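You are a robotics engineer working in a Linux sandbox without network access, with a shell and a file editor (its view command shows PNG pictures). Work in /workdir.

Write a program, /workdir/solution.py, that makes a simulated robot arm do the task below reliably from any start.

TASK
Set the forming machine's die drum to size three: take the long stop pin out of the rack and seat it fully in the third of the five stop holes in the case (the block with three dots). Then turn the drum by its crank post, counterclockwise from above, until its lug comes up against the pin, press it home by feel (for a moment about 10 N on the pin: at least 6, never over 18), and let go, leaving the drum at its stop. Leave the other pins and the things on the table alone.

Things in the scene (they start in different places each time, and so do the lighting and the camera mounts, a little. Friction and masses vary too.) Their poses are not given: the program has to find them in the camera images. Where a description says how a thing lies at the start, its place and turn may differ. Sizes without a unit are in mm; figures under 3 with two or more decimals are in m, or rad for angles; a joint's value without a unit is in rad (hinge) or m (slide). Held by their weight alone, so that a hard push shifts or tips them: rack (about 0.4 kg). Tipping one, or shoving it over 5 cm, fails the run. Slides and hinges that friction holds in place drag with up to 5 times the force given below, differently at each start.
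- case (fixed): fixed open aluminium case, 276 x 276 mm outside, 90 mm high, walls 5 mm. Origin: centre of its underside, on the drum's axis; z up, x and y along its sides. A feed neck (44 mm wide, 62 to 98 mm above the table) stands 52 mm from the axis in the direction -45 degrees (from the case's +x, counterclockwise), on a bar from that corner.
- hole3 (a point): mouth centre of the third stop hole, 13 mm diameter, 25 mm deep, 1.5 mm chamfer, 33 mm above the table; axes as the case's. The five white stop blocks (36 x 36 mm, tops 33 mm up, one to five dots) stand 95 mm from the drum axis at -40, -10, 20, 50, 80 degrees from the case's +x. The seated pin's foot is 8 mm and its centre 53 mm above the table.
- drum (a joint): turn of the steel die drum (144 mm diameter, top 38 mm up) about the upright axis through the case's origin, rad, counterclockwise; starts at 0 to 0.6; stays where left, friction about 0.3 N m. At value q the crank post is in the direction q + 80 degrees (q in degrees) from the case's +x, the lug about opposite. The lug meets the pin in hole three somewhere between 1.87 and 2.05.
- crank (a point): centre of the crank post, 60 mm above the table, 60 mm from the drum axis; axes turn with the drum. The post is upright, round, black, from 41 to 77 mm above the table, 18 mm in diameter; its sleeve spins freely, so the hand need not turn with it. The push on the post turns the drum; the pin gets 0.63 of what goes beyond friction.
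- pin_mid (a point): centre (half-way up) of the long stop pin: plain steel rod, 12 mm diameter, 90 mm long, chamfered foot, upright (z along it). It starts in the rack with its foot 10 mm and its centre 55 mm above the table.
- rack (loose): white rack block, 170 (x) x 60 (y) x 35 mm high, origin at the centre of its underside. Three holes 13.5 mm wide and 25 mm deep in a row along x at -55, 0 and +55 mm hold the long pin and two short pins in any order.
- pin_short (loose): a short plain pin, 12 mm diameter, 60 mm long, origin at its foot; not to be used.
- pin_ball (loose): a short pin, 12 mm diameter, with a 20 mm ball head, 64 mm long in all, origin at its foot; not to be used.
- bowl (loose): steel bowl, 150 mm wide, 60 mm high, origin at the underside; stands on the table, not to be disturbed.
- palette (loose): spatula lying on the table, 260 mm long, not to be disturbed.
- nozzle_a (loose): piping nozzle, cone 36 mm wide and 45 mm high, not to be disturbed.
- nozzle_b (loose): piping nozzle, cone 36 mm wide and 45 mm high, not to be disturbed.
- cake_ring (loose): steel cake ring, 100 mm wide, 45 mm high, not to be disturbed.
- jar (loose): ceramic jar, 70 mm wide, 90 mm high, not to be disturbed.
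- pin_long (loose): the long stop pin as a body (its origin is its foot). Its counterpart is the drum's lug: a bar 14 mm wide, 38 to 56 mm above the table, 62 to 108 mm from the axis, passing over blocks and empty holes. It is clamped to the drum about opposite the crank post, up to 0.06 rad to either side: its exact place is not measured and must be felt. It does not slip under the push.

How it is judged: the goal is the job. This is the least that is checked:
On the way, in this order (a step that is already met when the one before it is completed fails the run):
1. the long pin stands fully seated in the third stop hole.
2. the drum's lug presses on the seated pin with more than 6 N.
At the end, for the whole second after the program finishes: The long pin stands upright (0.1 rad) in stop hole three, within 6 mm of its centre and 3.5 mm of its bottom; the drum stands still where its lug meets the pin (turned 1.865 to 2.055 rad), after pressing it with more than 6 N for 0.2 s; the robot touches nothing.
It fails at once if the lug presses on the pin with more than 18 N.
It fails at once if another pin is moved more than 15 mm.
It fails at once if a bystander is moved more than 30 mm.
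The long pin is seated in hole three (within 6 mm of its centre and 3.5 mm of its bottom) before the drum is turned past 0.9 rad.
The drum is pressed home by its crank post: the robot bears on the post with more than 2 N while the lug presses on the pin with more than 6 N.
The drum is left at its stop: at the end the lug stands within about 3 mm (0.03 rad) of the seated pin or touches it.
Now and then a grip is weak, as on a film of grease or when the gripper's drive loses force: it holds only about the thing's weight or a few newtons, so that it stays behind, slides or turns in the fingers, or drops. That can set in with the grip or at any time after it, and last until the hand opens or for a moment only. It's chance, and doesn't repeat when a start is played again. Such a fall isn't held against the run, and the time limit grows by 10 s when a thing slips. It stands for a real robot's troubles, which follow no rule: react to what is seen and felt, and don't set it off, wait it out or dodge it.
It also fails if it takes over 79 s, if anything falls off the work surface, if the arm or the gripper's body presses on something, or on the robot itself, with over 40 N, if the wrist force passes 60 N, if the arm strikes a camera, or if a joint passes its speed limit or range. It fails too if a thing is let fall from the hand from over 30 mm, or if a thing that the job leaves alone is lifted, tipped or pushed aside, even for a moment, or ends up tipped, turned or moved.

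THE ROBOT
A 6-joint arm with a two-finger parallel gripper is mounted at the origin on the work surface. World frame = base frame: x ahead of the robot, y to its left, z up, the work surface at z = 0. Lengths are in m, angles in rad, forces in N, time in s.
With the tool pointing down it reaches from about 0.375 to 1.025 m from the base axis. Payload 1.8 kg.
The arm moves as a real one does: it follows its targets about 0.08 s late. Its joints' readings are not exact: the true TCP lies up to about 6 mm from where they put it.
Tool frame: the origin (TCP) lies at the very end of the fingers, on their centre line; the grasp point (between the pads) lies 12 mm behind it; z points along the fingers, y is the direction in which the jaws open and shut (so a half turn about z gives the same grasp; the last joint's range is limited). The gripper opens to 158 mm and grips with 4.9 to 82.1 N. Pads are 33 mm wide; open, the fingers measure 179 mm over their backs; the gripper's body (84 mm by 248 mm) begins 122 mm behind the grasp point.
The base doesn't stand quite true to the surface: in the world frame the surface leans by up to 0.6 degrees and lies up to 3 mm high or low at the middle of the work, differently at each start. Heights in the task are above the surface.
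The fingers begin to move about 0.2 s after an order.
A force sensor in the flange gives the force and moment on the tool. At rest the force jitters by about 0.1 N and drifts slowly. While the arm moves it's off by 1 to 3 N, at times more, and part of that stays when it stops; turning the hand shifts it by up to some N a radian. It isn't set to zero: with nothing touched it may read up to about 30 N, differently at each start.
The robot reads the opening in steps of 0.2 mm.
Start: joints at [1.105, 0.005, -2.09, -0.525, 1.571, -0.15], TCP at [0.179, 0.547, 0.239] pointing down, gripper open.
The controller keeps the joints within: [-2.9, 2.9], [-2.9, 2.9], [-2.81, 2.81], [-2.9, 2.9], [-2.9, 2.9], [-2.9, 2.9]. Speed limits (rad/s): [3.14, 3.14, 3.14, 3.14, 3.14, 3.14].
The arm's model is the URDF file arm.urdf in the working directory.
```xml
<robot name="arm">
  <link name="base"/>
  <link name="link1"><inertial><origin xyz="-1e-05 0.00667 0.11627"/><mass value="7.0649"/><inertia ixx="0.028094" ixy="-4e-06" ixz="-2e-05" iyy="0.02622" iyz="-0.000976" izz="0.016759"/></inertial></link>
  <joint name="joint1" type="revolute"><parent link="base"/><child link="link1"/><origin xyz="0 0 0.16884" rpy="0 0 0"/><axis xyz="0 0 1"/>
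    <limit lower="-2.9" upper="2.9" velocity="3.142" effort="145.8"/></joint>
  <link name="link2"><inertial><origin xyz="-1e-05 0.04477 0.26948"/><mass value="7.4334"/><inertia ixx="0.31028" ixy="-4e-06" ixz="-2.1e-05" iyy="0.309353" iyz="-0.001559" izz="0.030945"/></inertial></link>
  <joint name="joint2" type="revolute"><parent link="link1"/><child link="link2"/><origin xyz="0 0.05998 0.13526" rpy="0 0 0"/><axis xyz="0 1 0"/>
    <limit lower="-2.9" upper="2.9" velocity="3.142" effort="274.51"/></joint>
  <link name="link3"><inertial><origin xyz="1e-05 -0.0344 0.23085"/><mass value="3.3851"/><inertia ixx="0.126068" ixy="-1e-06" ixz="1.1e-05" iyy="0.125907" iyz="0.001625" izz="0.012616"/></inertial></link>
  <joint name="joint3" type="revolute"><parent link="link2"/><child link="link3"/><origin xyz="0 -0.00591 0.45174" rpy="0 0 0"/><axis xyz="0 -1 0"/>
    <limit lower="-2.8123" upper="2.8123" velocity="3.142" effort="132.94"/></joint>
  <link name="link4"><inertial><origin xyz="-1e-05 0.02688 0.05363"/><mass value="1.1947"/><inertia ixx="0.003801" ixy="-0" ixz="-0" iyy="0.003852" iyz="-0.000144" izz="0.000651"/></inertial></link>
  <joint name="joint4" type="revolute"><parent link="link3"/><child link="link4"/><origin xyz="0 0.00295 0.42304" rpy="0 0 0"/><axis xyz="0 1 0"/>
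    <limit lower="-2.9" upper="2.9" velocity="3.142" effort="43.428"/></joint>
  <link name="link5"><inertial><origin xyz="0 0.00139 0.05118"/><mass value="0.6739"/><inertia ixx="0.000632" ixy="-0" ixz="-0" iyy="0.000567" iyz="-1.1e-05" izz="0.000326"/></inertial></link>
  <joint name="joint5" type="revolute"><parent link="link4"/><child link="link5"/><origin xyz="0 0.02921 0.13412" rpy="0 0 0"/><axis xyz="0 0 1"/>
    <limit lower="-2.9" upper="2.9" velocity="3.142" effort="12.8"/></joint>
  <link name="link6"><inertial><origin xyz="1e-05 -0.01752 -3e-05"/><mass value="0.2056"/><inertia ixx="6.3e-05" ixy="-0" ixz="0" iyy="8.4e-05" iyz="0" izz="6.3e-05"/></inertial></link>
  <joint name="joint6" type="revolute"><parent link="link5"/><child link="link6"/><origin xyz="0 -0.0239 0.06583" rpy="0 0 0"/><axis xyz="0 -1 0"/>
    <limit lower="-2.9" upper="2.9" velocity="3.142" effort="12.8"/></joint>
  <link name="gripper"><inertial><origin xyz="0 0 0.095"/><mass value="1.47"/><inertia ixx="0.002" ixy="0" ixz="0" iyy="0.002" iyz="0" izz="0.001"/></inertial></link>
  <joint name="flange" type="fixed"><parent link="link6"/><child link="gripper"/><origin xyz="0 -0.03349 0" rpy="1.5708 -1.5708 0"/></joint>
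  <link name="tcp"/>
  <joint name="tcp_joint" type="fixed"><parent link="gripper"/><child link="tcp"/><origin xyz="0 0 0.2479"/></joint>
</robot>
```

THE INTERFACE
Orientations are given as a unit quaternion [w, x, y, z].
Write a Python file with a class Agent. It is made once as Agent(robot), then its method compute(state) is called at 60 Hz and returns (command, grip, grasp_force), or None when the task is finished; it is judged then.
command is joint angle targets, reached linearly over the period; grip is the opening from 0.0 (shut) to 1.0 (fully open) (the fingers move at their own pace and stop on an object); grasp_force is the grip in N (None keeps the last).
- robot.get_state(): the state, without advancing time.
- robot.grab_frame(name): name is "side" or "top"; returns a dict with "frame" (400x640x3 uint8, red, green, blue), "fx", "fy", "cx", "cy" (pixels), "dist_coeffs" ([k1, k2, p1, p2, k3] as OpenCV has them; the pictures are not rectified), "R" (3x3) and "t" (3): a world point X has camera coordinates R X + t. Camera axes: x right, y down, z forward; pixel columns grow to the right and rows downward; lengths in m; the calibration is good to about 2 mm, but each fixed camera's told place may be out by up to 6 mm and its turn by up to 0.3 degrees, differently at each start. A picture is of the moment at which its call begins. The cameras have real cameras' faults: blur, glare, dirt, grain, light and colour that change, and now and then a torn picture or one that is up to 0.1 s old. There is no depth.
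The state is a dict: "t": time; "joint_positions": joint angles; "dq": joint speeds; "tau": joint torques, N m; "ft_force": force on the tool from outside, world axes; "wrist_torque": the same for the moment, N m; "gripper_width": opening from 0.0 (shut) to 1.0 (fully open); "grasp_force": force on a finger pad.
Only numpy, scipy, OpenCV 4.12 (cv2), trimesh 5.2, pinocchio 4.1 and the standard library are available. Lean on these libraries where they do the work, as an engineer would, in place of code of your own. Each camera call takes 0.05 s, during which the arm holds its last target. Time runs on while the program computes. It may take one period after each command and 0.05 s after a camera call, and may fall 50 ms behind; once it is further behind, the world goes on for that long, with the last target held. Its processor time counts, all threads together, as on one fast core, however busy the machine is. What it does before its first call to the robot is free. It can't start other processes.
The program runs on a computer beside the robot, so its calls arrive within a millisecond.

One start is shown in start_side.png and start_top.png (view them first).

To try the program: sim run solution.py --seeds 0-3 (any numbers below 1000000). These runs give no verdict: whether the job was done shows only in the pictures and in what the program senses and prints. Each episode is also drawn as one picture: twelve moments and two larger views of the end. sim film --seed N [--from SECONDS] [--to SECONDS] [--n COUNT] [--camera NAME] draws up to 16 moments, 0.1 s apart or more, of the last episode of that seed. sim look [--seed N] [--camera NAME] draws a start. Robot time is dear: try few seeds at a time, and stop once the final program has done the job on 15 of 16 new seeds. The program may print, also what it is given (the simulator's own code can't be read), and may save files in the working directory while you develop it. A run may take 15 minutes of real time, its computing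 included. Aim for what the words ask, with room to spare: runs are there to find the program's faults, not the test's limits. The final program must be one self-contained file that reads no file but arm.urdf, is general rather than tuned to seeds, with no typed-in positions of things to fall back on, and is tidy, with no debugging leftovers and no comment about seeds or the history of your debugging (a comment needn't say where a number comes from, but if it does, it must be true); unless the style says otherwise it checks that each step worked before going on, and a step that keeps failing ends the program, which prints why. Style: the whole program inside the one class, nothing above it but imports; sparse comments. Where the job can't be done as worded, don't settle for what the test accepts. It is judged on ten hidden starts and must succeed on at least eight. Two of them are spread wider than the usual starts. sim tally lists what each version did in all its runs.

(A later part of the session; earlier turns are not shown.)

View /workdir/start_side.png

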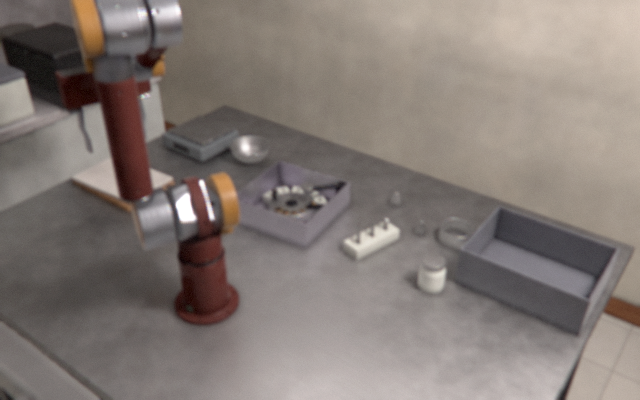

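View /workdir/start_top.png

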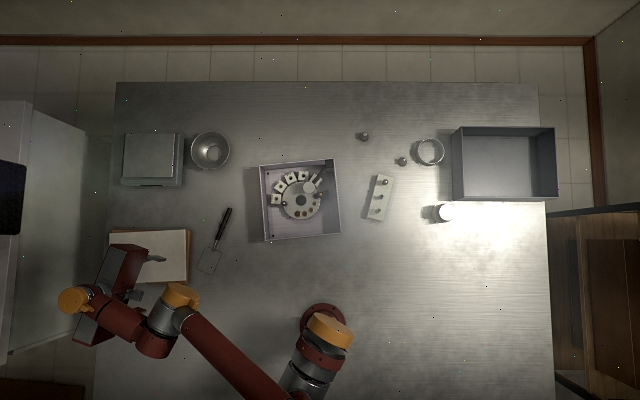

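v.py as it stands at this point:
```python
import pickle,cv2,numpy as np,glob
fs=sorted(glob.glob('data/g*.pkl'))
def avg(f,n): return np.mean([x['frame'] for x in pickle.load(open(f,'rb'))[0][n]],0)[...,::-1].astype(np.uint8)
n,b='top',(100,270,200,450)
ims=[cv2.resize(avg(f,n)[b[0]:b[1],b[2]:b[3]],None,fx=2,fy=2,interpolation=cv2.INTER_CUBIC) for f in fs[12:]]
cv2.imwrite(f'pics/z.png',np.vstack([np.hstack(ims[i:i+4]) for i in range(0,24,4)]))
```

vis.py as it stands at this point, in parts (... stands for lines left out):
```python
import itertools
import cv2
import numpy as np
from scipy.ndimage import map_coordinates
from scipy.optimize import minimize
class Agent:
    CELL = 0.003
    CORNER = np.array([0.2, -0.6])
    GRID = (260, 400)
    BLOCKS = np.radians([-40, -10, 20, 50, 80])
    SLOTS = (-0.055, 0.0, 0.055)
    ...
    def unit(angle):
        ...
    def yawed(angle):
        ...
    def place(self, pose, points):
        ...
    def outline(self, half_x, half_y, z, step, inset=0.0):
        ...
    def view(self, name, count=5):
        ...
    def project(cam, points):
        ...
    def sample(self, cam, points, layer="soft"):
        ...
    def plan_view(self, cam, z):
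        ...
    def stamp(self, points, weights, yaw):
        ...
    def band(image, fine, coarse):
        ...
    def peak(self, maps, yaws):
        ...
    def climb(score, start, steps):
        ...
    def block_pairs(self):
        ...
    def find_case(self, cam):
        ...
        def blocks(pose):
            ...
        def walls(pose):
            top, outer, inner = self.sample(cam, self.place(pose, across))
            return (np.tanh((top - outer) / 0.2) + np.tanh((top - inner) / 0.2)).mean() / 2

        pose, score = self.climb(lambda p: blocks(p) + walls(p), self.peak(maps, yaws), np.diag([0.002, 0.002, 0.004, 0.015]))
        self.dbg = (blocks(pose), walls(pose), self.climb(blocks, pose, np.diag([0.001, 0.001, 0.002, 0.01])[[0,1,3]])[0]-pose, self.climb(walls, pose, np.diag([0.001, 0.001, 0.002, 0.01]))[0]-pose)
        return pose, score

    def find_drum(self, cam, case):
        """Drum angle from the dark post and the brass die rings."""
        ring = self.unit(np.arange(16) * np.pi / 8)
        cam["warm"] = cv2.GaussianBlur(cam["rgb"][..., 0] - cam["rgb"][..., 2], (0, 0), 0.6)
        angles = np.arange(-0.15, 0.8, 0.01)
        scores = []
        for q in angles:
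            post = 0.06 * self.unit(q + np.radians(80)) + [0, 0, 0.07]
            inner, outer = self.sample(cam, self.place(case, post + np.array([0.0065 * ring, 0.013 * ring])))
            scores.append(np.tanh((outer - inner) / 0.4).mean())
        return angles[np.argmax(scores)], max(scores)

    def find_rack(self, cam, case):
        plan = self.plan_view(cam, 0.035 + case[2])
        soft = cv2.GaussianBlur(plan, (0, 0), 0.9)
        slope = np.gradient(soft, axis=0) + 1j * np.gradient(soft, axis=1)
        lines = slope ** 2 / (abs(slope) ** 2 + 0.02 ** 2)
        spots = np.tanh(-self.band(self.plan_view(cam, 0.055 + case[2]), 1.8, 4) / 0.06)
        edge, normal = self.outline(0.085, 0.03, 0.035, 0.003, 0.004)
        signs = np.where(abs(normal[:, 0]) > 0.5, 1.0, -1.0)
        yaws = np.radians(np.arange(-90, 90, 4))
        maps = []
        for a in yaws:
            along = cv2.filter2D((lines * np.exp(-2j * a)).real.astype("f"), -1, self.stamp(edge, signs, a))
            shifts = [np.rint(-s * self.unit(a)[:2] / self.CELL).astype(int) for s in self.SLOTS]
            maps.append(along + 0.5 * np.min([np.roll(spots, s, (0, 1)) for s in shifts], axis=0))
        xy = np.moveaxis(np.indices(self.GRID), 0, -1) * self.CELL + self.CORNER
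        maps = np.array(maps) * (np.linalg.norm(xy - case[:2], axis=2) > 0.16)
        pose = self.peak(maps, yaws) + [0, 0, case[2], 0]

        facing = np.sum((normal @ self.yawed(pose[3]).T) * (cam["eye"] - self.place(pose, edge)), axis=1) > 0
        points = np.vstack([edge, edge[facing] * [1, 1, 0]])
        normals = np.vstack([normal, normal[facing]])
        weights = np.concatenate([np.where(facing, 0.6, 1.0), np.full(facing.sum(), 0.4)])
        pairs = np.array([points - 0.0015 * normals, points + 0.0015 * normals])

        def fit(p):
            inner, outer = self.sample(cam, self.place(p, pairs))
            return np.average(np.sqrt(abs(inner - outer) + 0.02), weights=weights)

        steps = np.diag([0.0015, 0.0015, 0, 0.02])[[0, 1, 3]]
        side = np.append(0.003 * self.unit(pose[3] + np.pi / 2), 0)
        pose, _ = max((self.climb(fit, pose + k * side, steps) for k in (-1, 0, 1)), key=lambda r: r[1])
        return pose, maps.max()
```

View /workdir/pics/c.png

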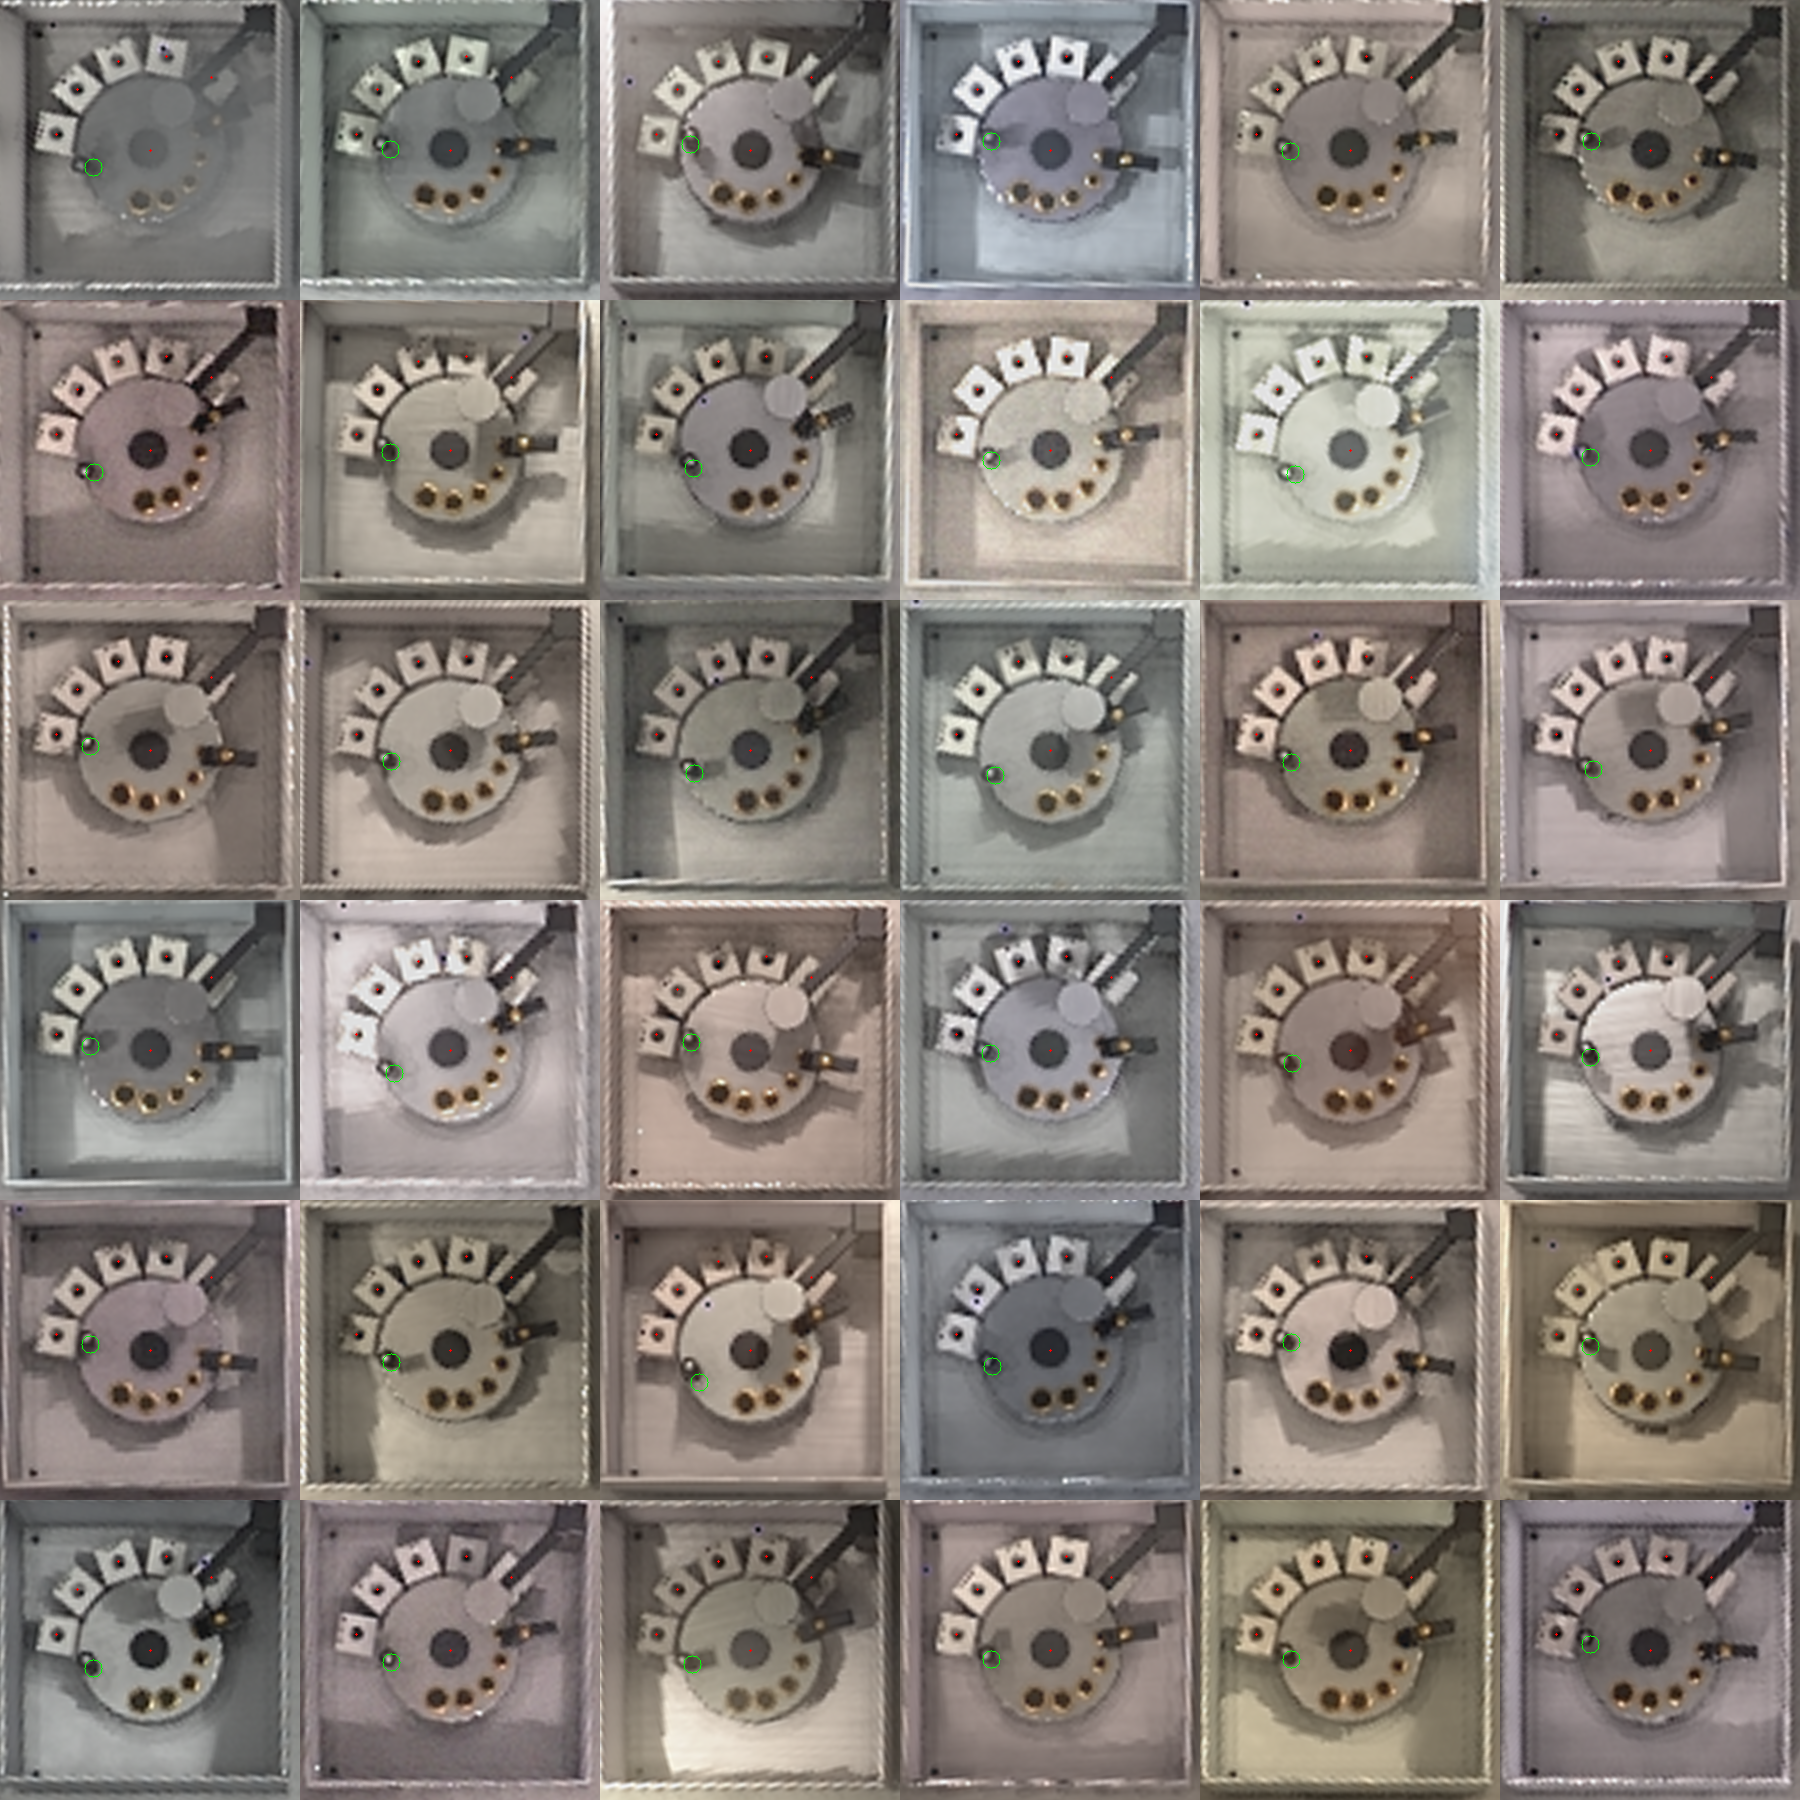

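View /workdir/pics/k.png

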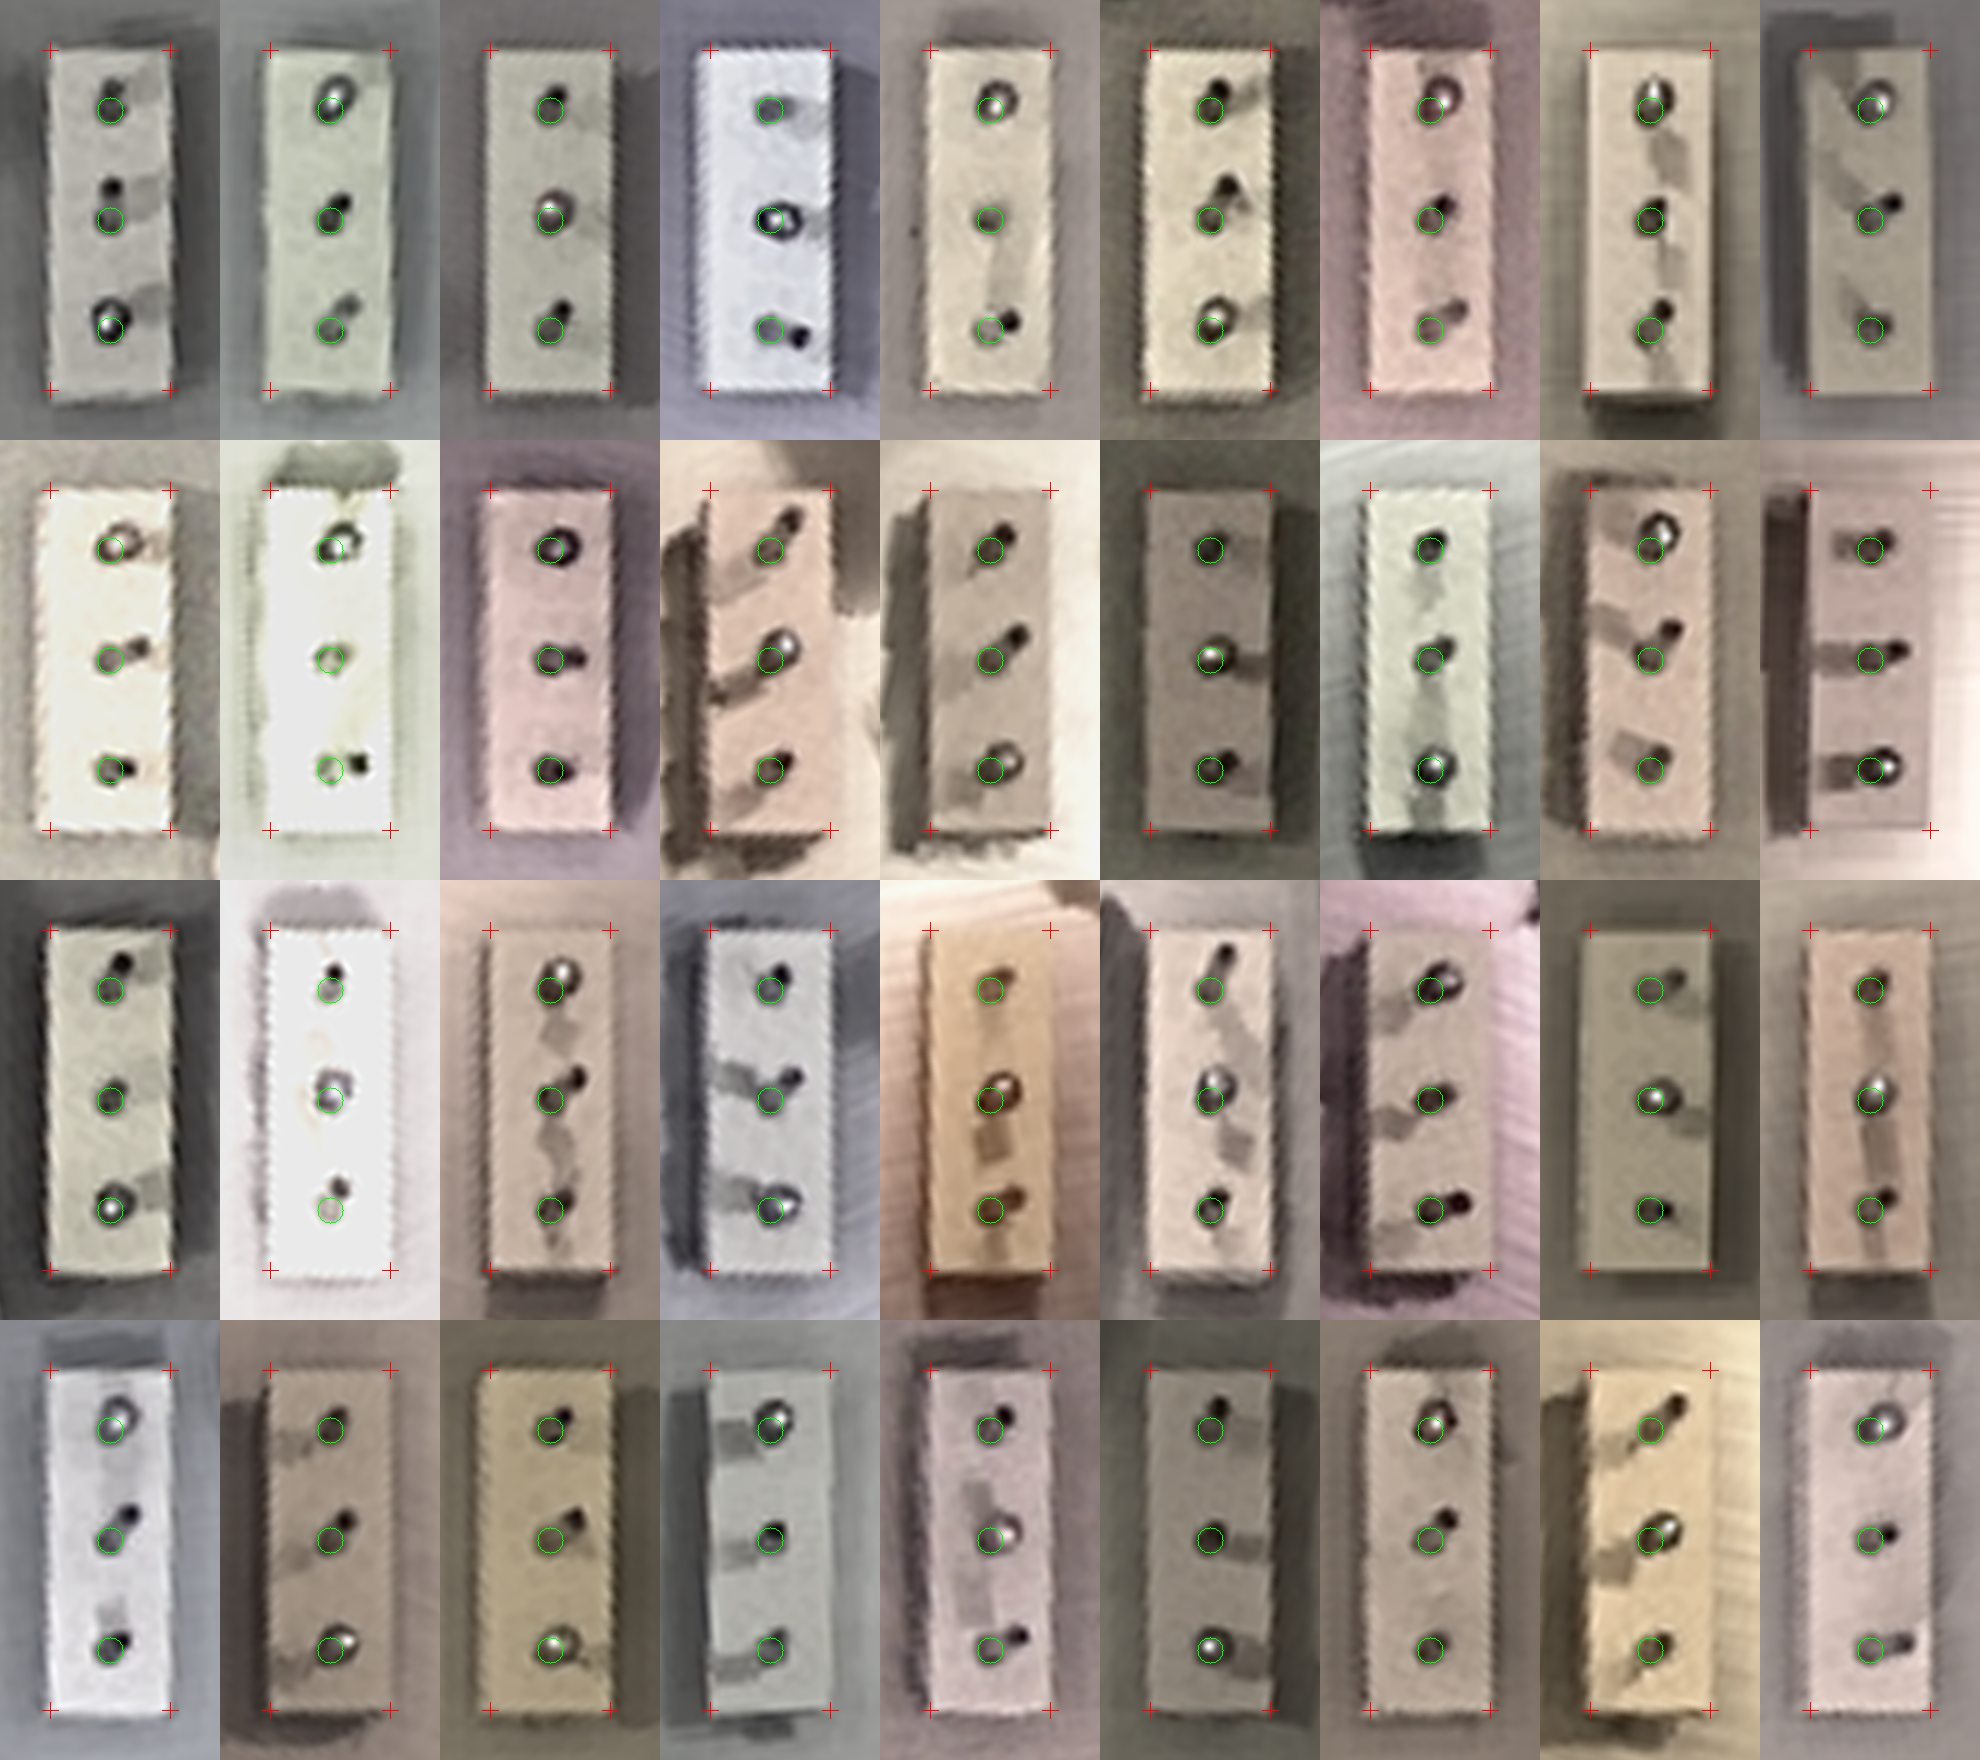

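```bash
cd /workdir; cat > t2.py <<'E'
import pickle,cv2,numpy as np,glob,itertools
from vis import Agent
exec(open('tv.py').read().split('C=[]')[0])
res=pickle.load(open('res.pkl','rb'))
acc=0;acc2=0
for i,f in enumerate(sorted(glob.glob('data/g*.pkl'))):
    a=Agent.__new__(Agent); a.robot=R(f); cam=a.view('top'); case,q,rack=res[i]
    if i!=26:
        im,_=rect(a,cam,case+[0,0,0,q+np.radians(80)],.039,(.12,.12),.00025); acc=acc+im/35.
    # pins
    g=np.dstack([*np.mgrid[-.024:.0241:.0015,-.024:.0241:.0015],np.zeros((33,33))]).reshape(-1,3)
    S=np.zeros((3,3))
    for k,s in enumerate(a.SLOTS):
        base=a.place(rack,[s,0,.035]); ray=(base-cam['eye']); lean=ray/-ray[2]*[1,1,0]
        pts=g+0.03*lean
        pts=pts[abs((pts@a.yawed(rack[3]))[:,1])<.026]
        I=a.sample(cam,base+pts)
        def disc(h,r): return 1/(1+np.exp((np.linalg.norm(pts-h*lean,axis=1)-r)/.0012))
        def rod(h): return np.max([disc(x,.006) for x in np.linspace(0,h,6)],0)
        T=[rod(.065)+.7*disc(.065,.005),rod(.035)+.7*disc(.035,.005),np.maximum(rod(.025),disc(.029,.010))*1.4-disc(.035,.004)]
        S[k]=[np.corrcoef(-I,t)[0,1] for t in T]
    P=sorted(((sum(S[p[j],j] for j in range(3)),p) for p in itertools.permutations(range(3))),reverse=True)
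    print(i,'TMB'[2-P[0][1][0]],'%.2f'%P[0][0],'margin %.2f'%(P[0][0]-[s for s,p in P if p[0]!=P[0][1][0]][0]))
cv2.imwrite('pics/d.png',acc.astype(np.uint8))
E
python t2.py | paste - - - - - - - - -
```

View /workdir/pics/d.png

```text
0 M 2.62 margin 0.40	1 B 2.69 margin 0.25	2 B 2.73 margin 0.34	3 B 2.71 margin 0.35	4 B 2.58 margin 0.36	5 M 2.66 margin 0.39	6 B 2.61 margin 0.29	7 B 2.54 margin 0.30	8 M 2.42 margin 0.40
9 M 2.80 margin 0.37	10 B 2.58 margin 0.41	11 M 2.80 margin 0.22	12 T 2.47 margin 0.40	13 M 2.68 margin 0.45	14 B 2.47 margin 0.22	15 M 2.49 margin 0.22	16 M 2.54 margin 0.39	17 M 2.48 margin 0.32
18 T 2.71 margin 0.36	19 B 2.77 margin 0.42	20 M 2.71 margin 0.37	21 M 2.46 margin 0.29	22 B 2.51 margin 0.26	23 T 2.67 margin 0.46	24 B 2.65 margin 0.38	25 T 2.64 margin 0.20	26 B 2.43 margin 0.33
27 M 2.69 margin 0.41	28 M 2.63 margin 0.37	29 M 2.69 margin 0.41	30 B 2.58 margin 0.14	31 B 2.58 margin 0.36	32 T 2.60 margin 0.31	33 M 2.65 margin 0.30	34 T 2.71 margin 0.44	35 B 2.72 margin 0.39
```

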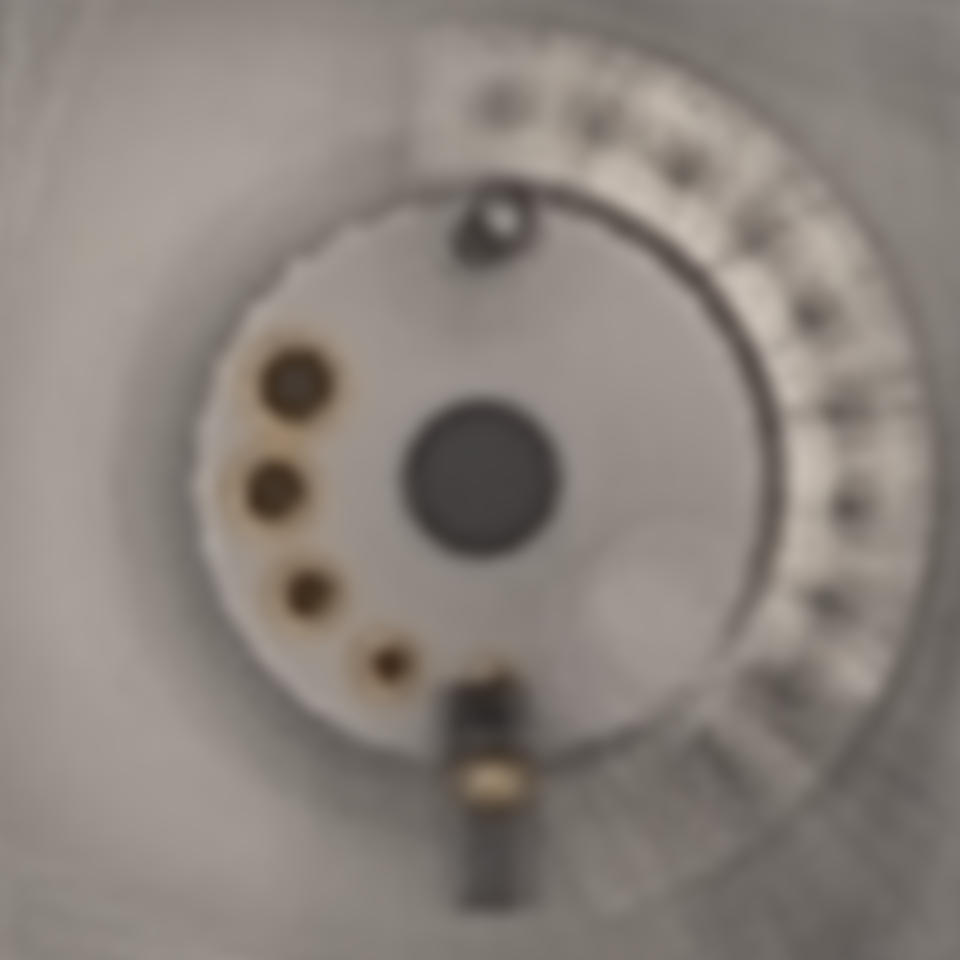

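```bash
cd /workdir; python - <<'E'
s=open('vis.py').read()
a=s.index('    def find_drum'); b=s.index('    def find_rack')
s=s[:a]+'''    def find_drum(self, cam, case):
        """Drum angle from the dark post and the four dark die holes that show beside it."""
        ring = self.unit(np.arange(16) * np.pi / 8)
        marks = [(0, 0.06, 0.07, 0.0095)] + [(62.7 + 30 * k, 0.052, 0.039, 0.009 - 0.0015 * k) for k in range(4)]
        pairs = np.hstack([r * self.unit(np.radians(80 + a)) + [0, 0, z] + np.array([(size + 0.003) * ring, (size - 0.003) * ring])
                           for a, r, z, size in marks])
        angles = np.arange(-0.2, 0.9, 0.005)
        light, dark = self.sample(cam, np.stack([self.place(case + [0, 0, 0, q], pairs) for q in angles], axis=1))
        scores = np.tanh((light - dark) / 0.5).mean(axis=1)
        return angles[scores.argmax()], scores.max()

'''+s[b:]+'''
    def rank_slots(self, cam, rack):
        """Rack slots, the likeliest for the long pin first, from the pins' leaning silhouettes."""
        patch = np.dstack([*np.mgrid[-16:17, -16:17], np.zeros((33, 33))]).reshape(-1, 3) * 0.0015
        match = []
        for slot in self.SLOTS:
            mouth = self.place(rack, [slot, 0, 0.035])
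            lean = (mouth - cam["eye"]) / (cam["eye"] - mouth)[2] * [1, 1, 0]
            points = patch + 0.03 * lean
            points = points[abs(points @ self.unit(rack[3] + np.pi / 2)) < 0.026]

            def disc(height, radius):
                return 1 / (1 + np.exp((np.linalg.norm(points - height * lean, axis=1) - radius) / 0.0012))

            def rod(height):
                return np.max([disc(h, 0.006) for h in np.linspace(0, height, 6)], axis=0)

            long, short = (rod(h) + 0.7 * disc(h, 0.005) for h in (0.065, 0.035))
            ball = 1.4 * np.maximum(rod(0.025), disc(0.029, 0.01)) - disc(0.035, 0.004)
            dark = -self.sample(cam, mouth + points)
            match.append([np.corrcoef(dark, shape)[0, 1] for shape in (long, short, ball)])
        orders = sorted(itertools.permutations(range(3)), key=lambda p: -sum(match[p[k]][k] for k in range(3)))
        return [self.SLOTS[k] for k in dict.fromkeys(p[0] for p in orders)]
'''
open('vis.py','w').write(s)
E
python tv.py | sed 's/.* q /q /' | cut -c1-12 | paste - - - - - - - - -
cat > mot.txt <<'E'

    # ---- motion

    def __init__(self, robot):
        cv2.setNumThreads(1)
        self.robot = robot
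        self.model = pin.buildModelFromUrdf("arm.urdf")
        self.data = self.model.createData()
        self.tcp = self.model.getFrameId("tcp")
        self.opening, self.squeeze = 0.158, 40.0
        self.log = []
        self.tag = ''
        self.plan = self.run()

    def compute(self, state):
        self.state = state
        try:
            next(self.plan)
        except StopIteration:
            import pickle,os
            pickle.dump(self.log,open('logs/l%03d.pkl'%len(os.listdir('logs')),'wb'))
            return None
        T=self.fk(state['joint_positions'])
        self.log.append(dict(state,pos=self.pos.copy(),here=T.translation.copy(),R=T.rotation.copy(),yaw=self.yaw,tag=self.tag,q=self.q.copy(),op=self.opening))
        return self.q, self.opening / 0.158, self.squeeze

    def fk(self, q):
        pin.framesForwardKinematics(self.model, self.data, np.asarray(q))
        return self.data.oMf[self.tcp].copy()

    def here(self):
        return self.fk(self.state["joint_positions"]).translation.copy()

    def aim(self, pos, yaw):
        """Target the TCP at pos, pointing down, the jaws closing along yaw."""
        jaw = self.unit(yaw)
        goal = pin.SE3(np.column_stack([np.cross(jaw, [0, 0, -1]), jaw, [0, 0, -1]]), np.array(pos, float))
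        q = self.q
        for _ in range(3):
            error = pin.log(self.fk(q).actInv(goal)).vector
            q = q + np.linalg.solve(pin.computeFrameJacobian(self.model, self.data, q, self.tcp), error)
        self.q, self.pos, self.yaw = q, np.array(pos, float), yaw

    def wait(self, seconds):
        for _ in range(round(seconds * 60)):
            yield

    def move(self, pos, yaw=None, speed=0.35):
        p0, y0 = self.pos, self.yaw
        yaw = y0 if yaw is None else yaw
        d=np.linalg.norm(pos - p0)
        n = int(60 * max(d / speed, abs(yaw - y0) / 1.2, np.sqrt(5.8*d/1.5), 0.15)) + 1
        for s in np.arange(1, n + 1) / n:
            s = s ** 3 * (10 - 15 * s + 6 * s * s)
            self.aim(p0 + s * (pos - p0), y0 + s * (yaw - y0))
            yield

    def probe(self, d, reach, speed, limit):
        yield from self.wait(.4)
        f0=self.state['ft_force'].copy()
        p0=self.pos
        for k in range(int(reach/speed*60)):
            if (f0-self.state['ft_force'])@d>limit: break
            self.aim(self.pos+d*speed/60,self.yaw)
            yield
        h=self.here()
        yield from self.wait(.4)
        print(self.tag,'hit',np.round((h-self.case[:3])@self.yawed(self.case[3])*1e3,2),np.round(self.state['ft_force']-f0,1))
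        for k in range(30):
            self.aim(self.pos-d*.004/60,self.yaw); yield
        yield from self.move(self.pos-d*.01)
        return h

    def begin(self):
        self.q = np.array(self.state["joint_positions"])
        T = self.fk(self.q)
        self.pos, self.yaw = T.translation.copy(), np.arctan2(T.rotation[1, 1], T.rotation[0, 1])
        print(T)
        cam = self.view('top')
        self.case,_ = self.find_case(cam)
        self.drum,_ = self.find_drum(cam,self.case)
        self.rack,_ = self.find_rack(cam,self.case)
        self.slots = self.rank_slots(cam,self.rack)
        print(self.case,self.drum,self.rack,self.slots)
        yield
E
cat > e1.txt <<'E'

    def run(self):
        yield from self.begin()
        c=self.case; P=lambda *p:self.place(c,p)
        yaw=c[3]+np.pi/2; yaw+=np.pi*round((self.yaw-.9-yaw)/np.pi)
        print('t',self.state['t'],yaw,self.yaw)
        self.opening=0
        self.tag='go'; yield from self.move(P(.037,-.037,.2),yaw)
        print(self.q)
        yield from self.move(P(.037,-.037,.122))
        self.tag='z'; h=yield from self.probe(np.array([0,0,-1.]),.05,.015,5)
        c[2]=h[2]-.098
        for tag,p,a in (('+x',(.09,.03),0),('+y',(.07,.095),np.pi/2),('-x',(-.09,.03),np.pi),('-y',(0,-.095),-np.pi/2),('+x2',(.09,-.03),0)):
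            self.tag='go'
            yield from self.move(np.array([*self.pos[:2],c[2]+.12]))
            yield from self.move(P(*p,.12)); yield from self.move(P(*p,.078))
            self.tag=tag; yield from self.probe(self.unit(c[3]+a),.05,.02,5)
        self.tag='go'
        yield from self.move(np.array([*self.pos[:2],c[2]+.12]))
        yield from self.move(P(.09,.03,.12),yaw+np.pi/2); yield from self.move(P(.095,.03,.078))
        self.tag='+x rot'; yield from self.probe(self.unit(c[3]),.05,.02,5)
E
mkdir -p logs; (echo "import pinocchio as pin"; cat vis.py mot.txt e1.txt) > e1.py; sim run e1.py --seeds 0-1
```

```text
q 0.49 0.31 	q 0.18 0.81 	q 0.09 0.83 	q 0.04 0.72 	q 0.21 0.85 	q 0.04 0.93 	q 0.58 0.87 	q 0.20 0.88 	q 0.50 0.90 
q 0.37 0.80 	q 0.59 0.63 	q 0.30 0.87 	q 0.09 0.91 	q 0.34 0.88 	q 0.58 0.83 	q 0.59 0.85 	q 0.37 0.88 	q 0.48 0.87 
q 0.14 0.82 	q 0.58 0.79 	q 0.01 0.85 	q 0.24 0.88 	q 0.39 0.87 	q 0.29 0.91 	q 0.06 0.86 	q 0.39 0.94 	q 0.57 0.86 
q 0.50 0.85 	q 0.02 0.88 	q 0.10 0.93 	q 0.48 0.90 	q 0.41 0.87 	q 0.44 0.52 	q 0.35 0.89 	q 0.31 0.89 	q 0.11 0.85 
seed 0: ran (35.16 s, 1.14 s of it while the program computed)
  peaks (forces smoothed over 0.04 s; joint_speed as a share of its limit): {'wrist_N': 13.32, 'joint_speed': 0.66}
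  printed:
      R =
       0.310478    0.950554 -0.00714411
       0.950453   -0.310551  -0.0140255
     -0.0155506 -0.00243553   -0.999876
      p = 0.175477 0.540502 0.231943
    
    [ 0.57711543  0.18315939 -0.0013211  -0.44552561] 0.4900000000000006 [ 0.60481175 -0.09823486 -0.0013211  -0.13860182] [0.0, -0.055, 0.055]
    t 1.4083 -2.0163219352941546 -0.3157737157783213
    [ 0.0794279   0.13430307 -2.06231902 -0.62582393  1.57079315  0.52494983]
    z hit [ 37.14 -37.05 104.92] [-2.1 -0.5  5.4]
    +x hit [115.34  30.03  77.79] [-10.    0.3   7.2]
    +y hit [ 70.12 122.6   77.77] [-7.1 -6.   5.3]
    -x hit [-118.48   29.82   78.54] [ 9.2 -0.4 -7.7]
    -y hit [  -0.28 -123.48   78.39] [ 7.4  6.1 -6.7]
    +x2 hit [115.95 -29.93  77.76] [-10.6   0.8   8.6]
    +x rot hit [121.    30.04  77.71] [-10.9   0.4   8. ]
seed 1: ran (36.2 s, 1.2 s of it while the program computed)
  peaks (forces smoothed over 0.04 s; joint_speed as a share of its limit): {'wrist_N': 21.11, 'joint_speed': 0.66}
  printed:
      R =
        0.31035     0.95058 -0.00893635
       0.950425   -0.310464  -0.0174546
     -0.0193664 -0.00307628   -0.999808
      p = 0.175333 0.540445 0.229622
    
    [ 0.48985351  0.21611126 -0.00502293  0.18672906] 0.17500000000000032 [ 0.59004522 -0.18938164 -0.00502293  0.05942286] [-0.055, 0.055, 0.0]
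    t 1.4167 -1.3840672636575453 -0.3156825110435108
    [ 0.18347913  0.04596455 -2.17209616 -0.64726439  1.57079265 -0.00325361]
    z hit [ 37.06 -37.08 104.37] [-4.8 -0.4 11.3]
    +x hit [126.73  29.97  77.78] [-14.5  -4.3  13.4]
    +y hit [ 70.25 116.3   77.86] [-3.8 -8.7  5. ]
    -x hit [-106.52   29.19   78.56] [ 11.9   3.2 -12.6]
    -y hit [ 8.0000e-02 -1.3066e+02  7.8020e+01] [-5.9  6.7  7. ]
    +x2 hit [126.88 -29.5   77.77] [-15.3  -3.6  15.4]
    +x rot hit [132.36  29.94  77.79] [-13.9  -4.6  13.2]
seed 0 drawn, picture: /workdir/pics/film_38_0.png
seed 1 drawn, picture: /workdir/pics/film_38_1.png
2 run
```

```bash
cd /workdir; cat > pl.py <<'E'
import pickle,sys,cv2,numpy as np
def plot(t,rows,tags,fn,W=1800,H=260):
    im=np.full((H*len(rows),W,3),255,np.uint8); X=((t-t[0])/(t[-1]-t[0])*(W-70)+60).astype(int)
    for r,(name,Y) in enumerate(rows):
        Y=np.asarray(Y).reshape(len(t),-1); lo,hi=Y.min(),Y.max()+1e-9
        y=lambda v:(r*H+H-15-(v-lo)/(hi-lo)*(H-30))
        st=10**np.floor(np.log10((hi-lo)/2)); st*=(5 if (hi-lo)/st>15 else 2 if (hi-lo)/st>8 else 1)
        for v in np.arange(np.ceil(lo/st)*st,hi,st):
            cv2.line(im,(60,int(y(v))),(W,int(y(v))),(220,220,220)); cv2.putText(im,'%g'%round(v,4),(2,int(y(v))+4),0,.4,(0,0,0))
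        for k in range(Y.shape[1]): cv2.polylines(im,[np.c_[X,y(Y[:,k])].astype(np.int32)],False,[(0,0,255),(0,160,0),(255,0,0),(0,0,0)][k])
        cv2.putText(im,name,(70,r*H+25),0,.6,(0,0,0)); cv2.line(im,(0,r*H),(W,r*H),(0,0,0))
    for i in range(1,len(t)):
        if tags[i]!=tags[i-1]: cv2.line(im,(X[i],0),(X[i],H*len(rows)),(200,200,0)); cv2.putText(im,tags[i],(X[i],12),0,.4,(0,0,0))
        if int(t[i])!=int(t[i-1]): cv2.putText(im,str(int(t[i])),(X[i],H*len(rows)-2),0,.35,(0,0,0))
    cv2.imwrite(fn,im)
def load(k):
    L=pickle.load(open('logs/l%03d.pkl'%k,'rb')); return {n:np.array([l[n] for l in L]) for n in L[0]}
if __name__=='__main__':
    D=load(int(sys.argv[1]))
    if len(sys.argv)>2:
        m=(D['t']>float(sys.argv[2]))&(D['t']<float(sys.argv[3])); D={k:v[m] for k,v in D.items()}
    plot(D['t'],[('F',D['ft_force']-D['ft_force'][0]),('M',D['wrist_torque']-D['wrist_torque'][0]),('here-cmd mm',np.clip((D['here']-D['pos'])*1e3,-4,4)),('here',(D['here']-D['here'][-1])*1e3),('grip',np.c_[np.minimum(D['gripper_width']*158,60),D['grasp_force'],np.minimum(D['op']*1e3,60)])],D['tag'],'pics/p.png')
E
python pl.py 1 0 22
```

View /workdir/pics/p.png

View /workdir/pics/film_38_1.png

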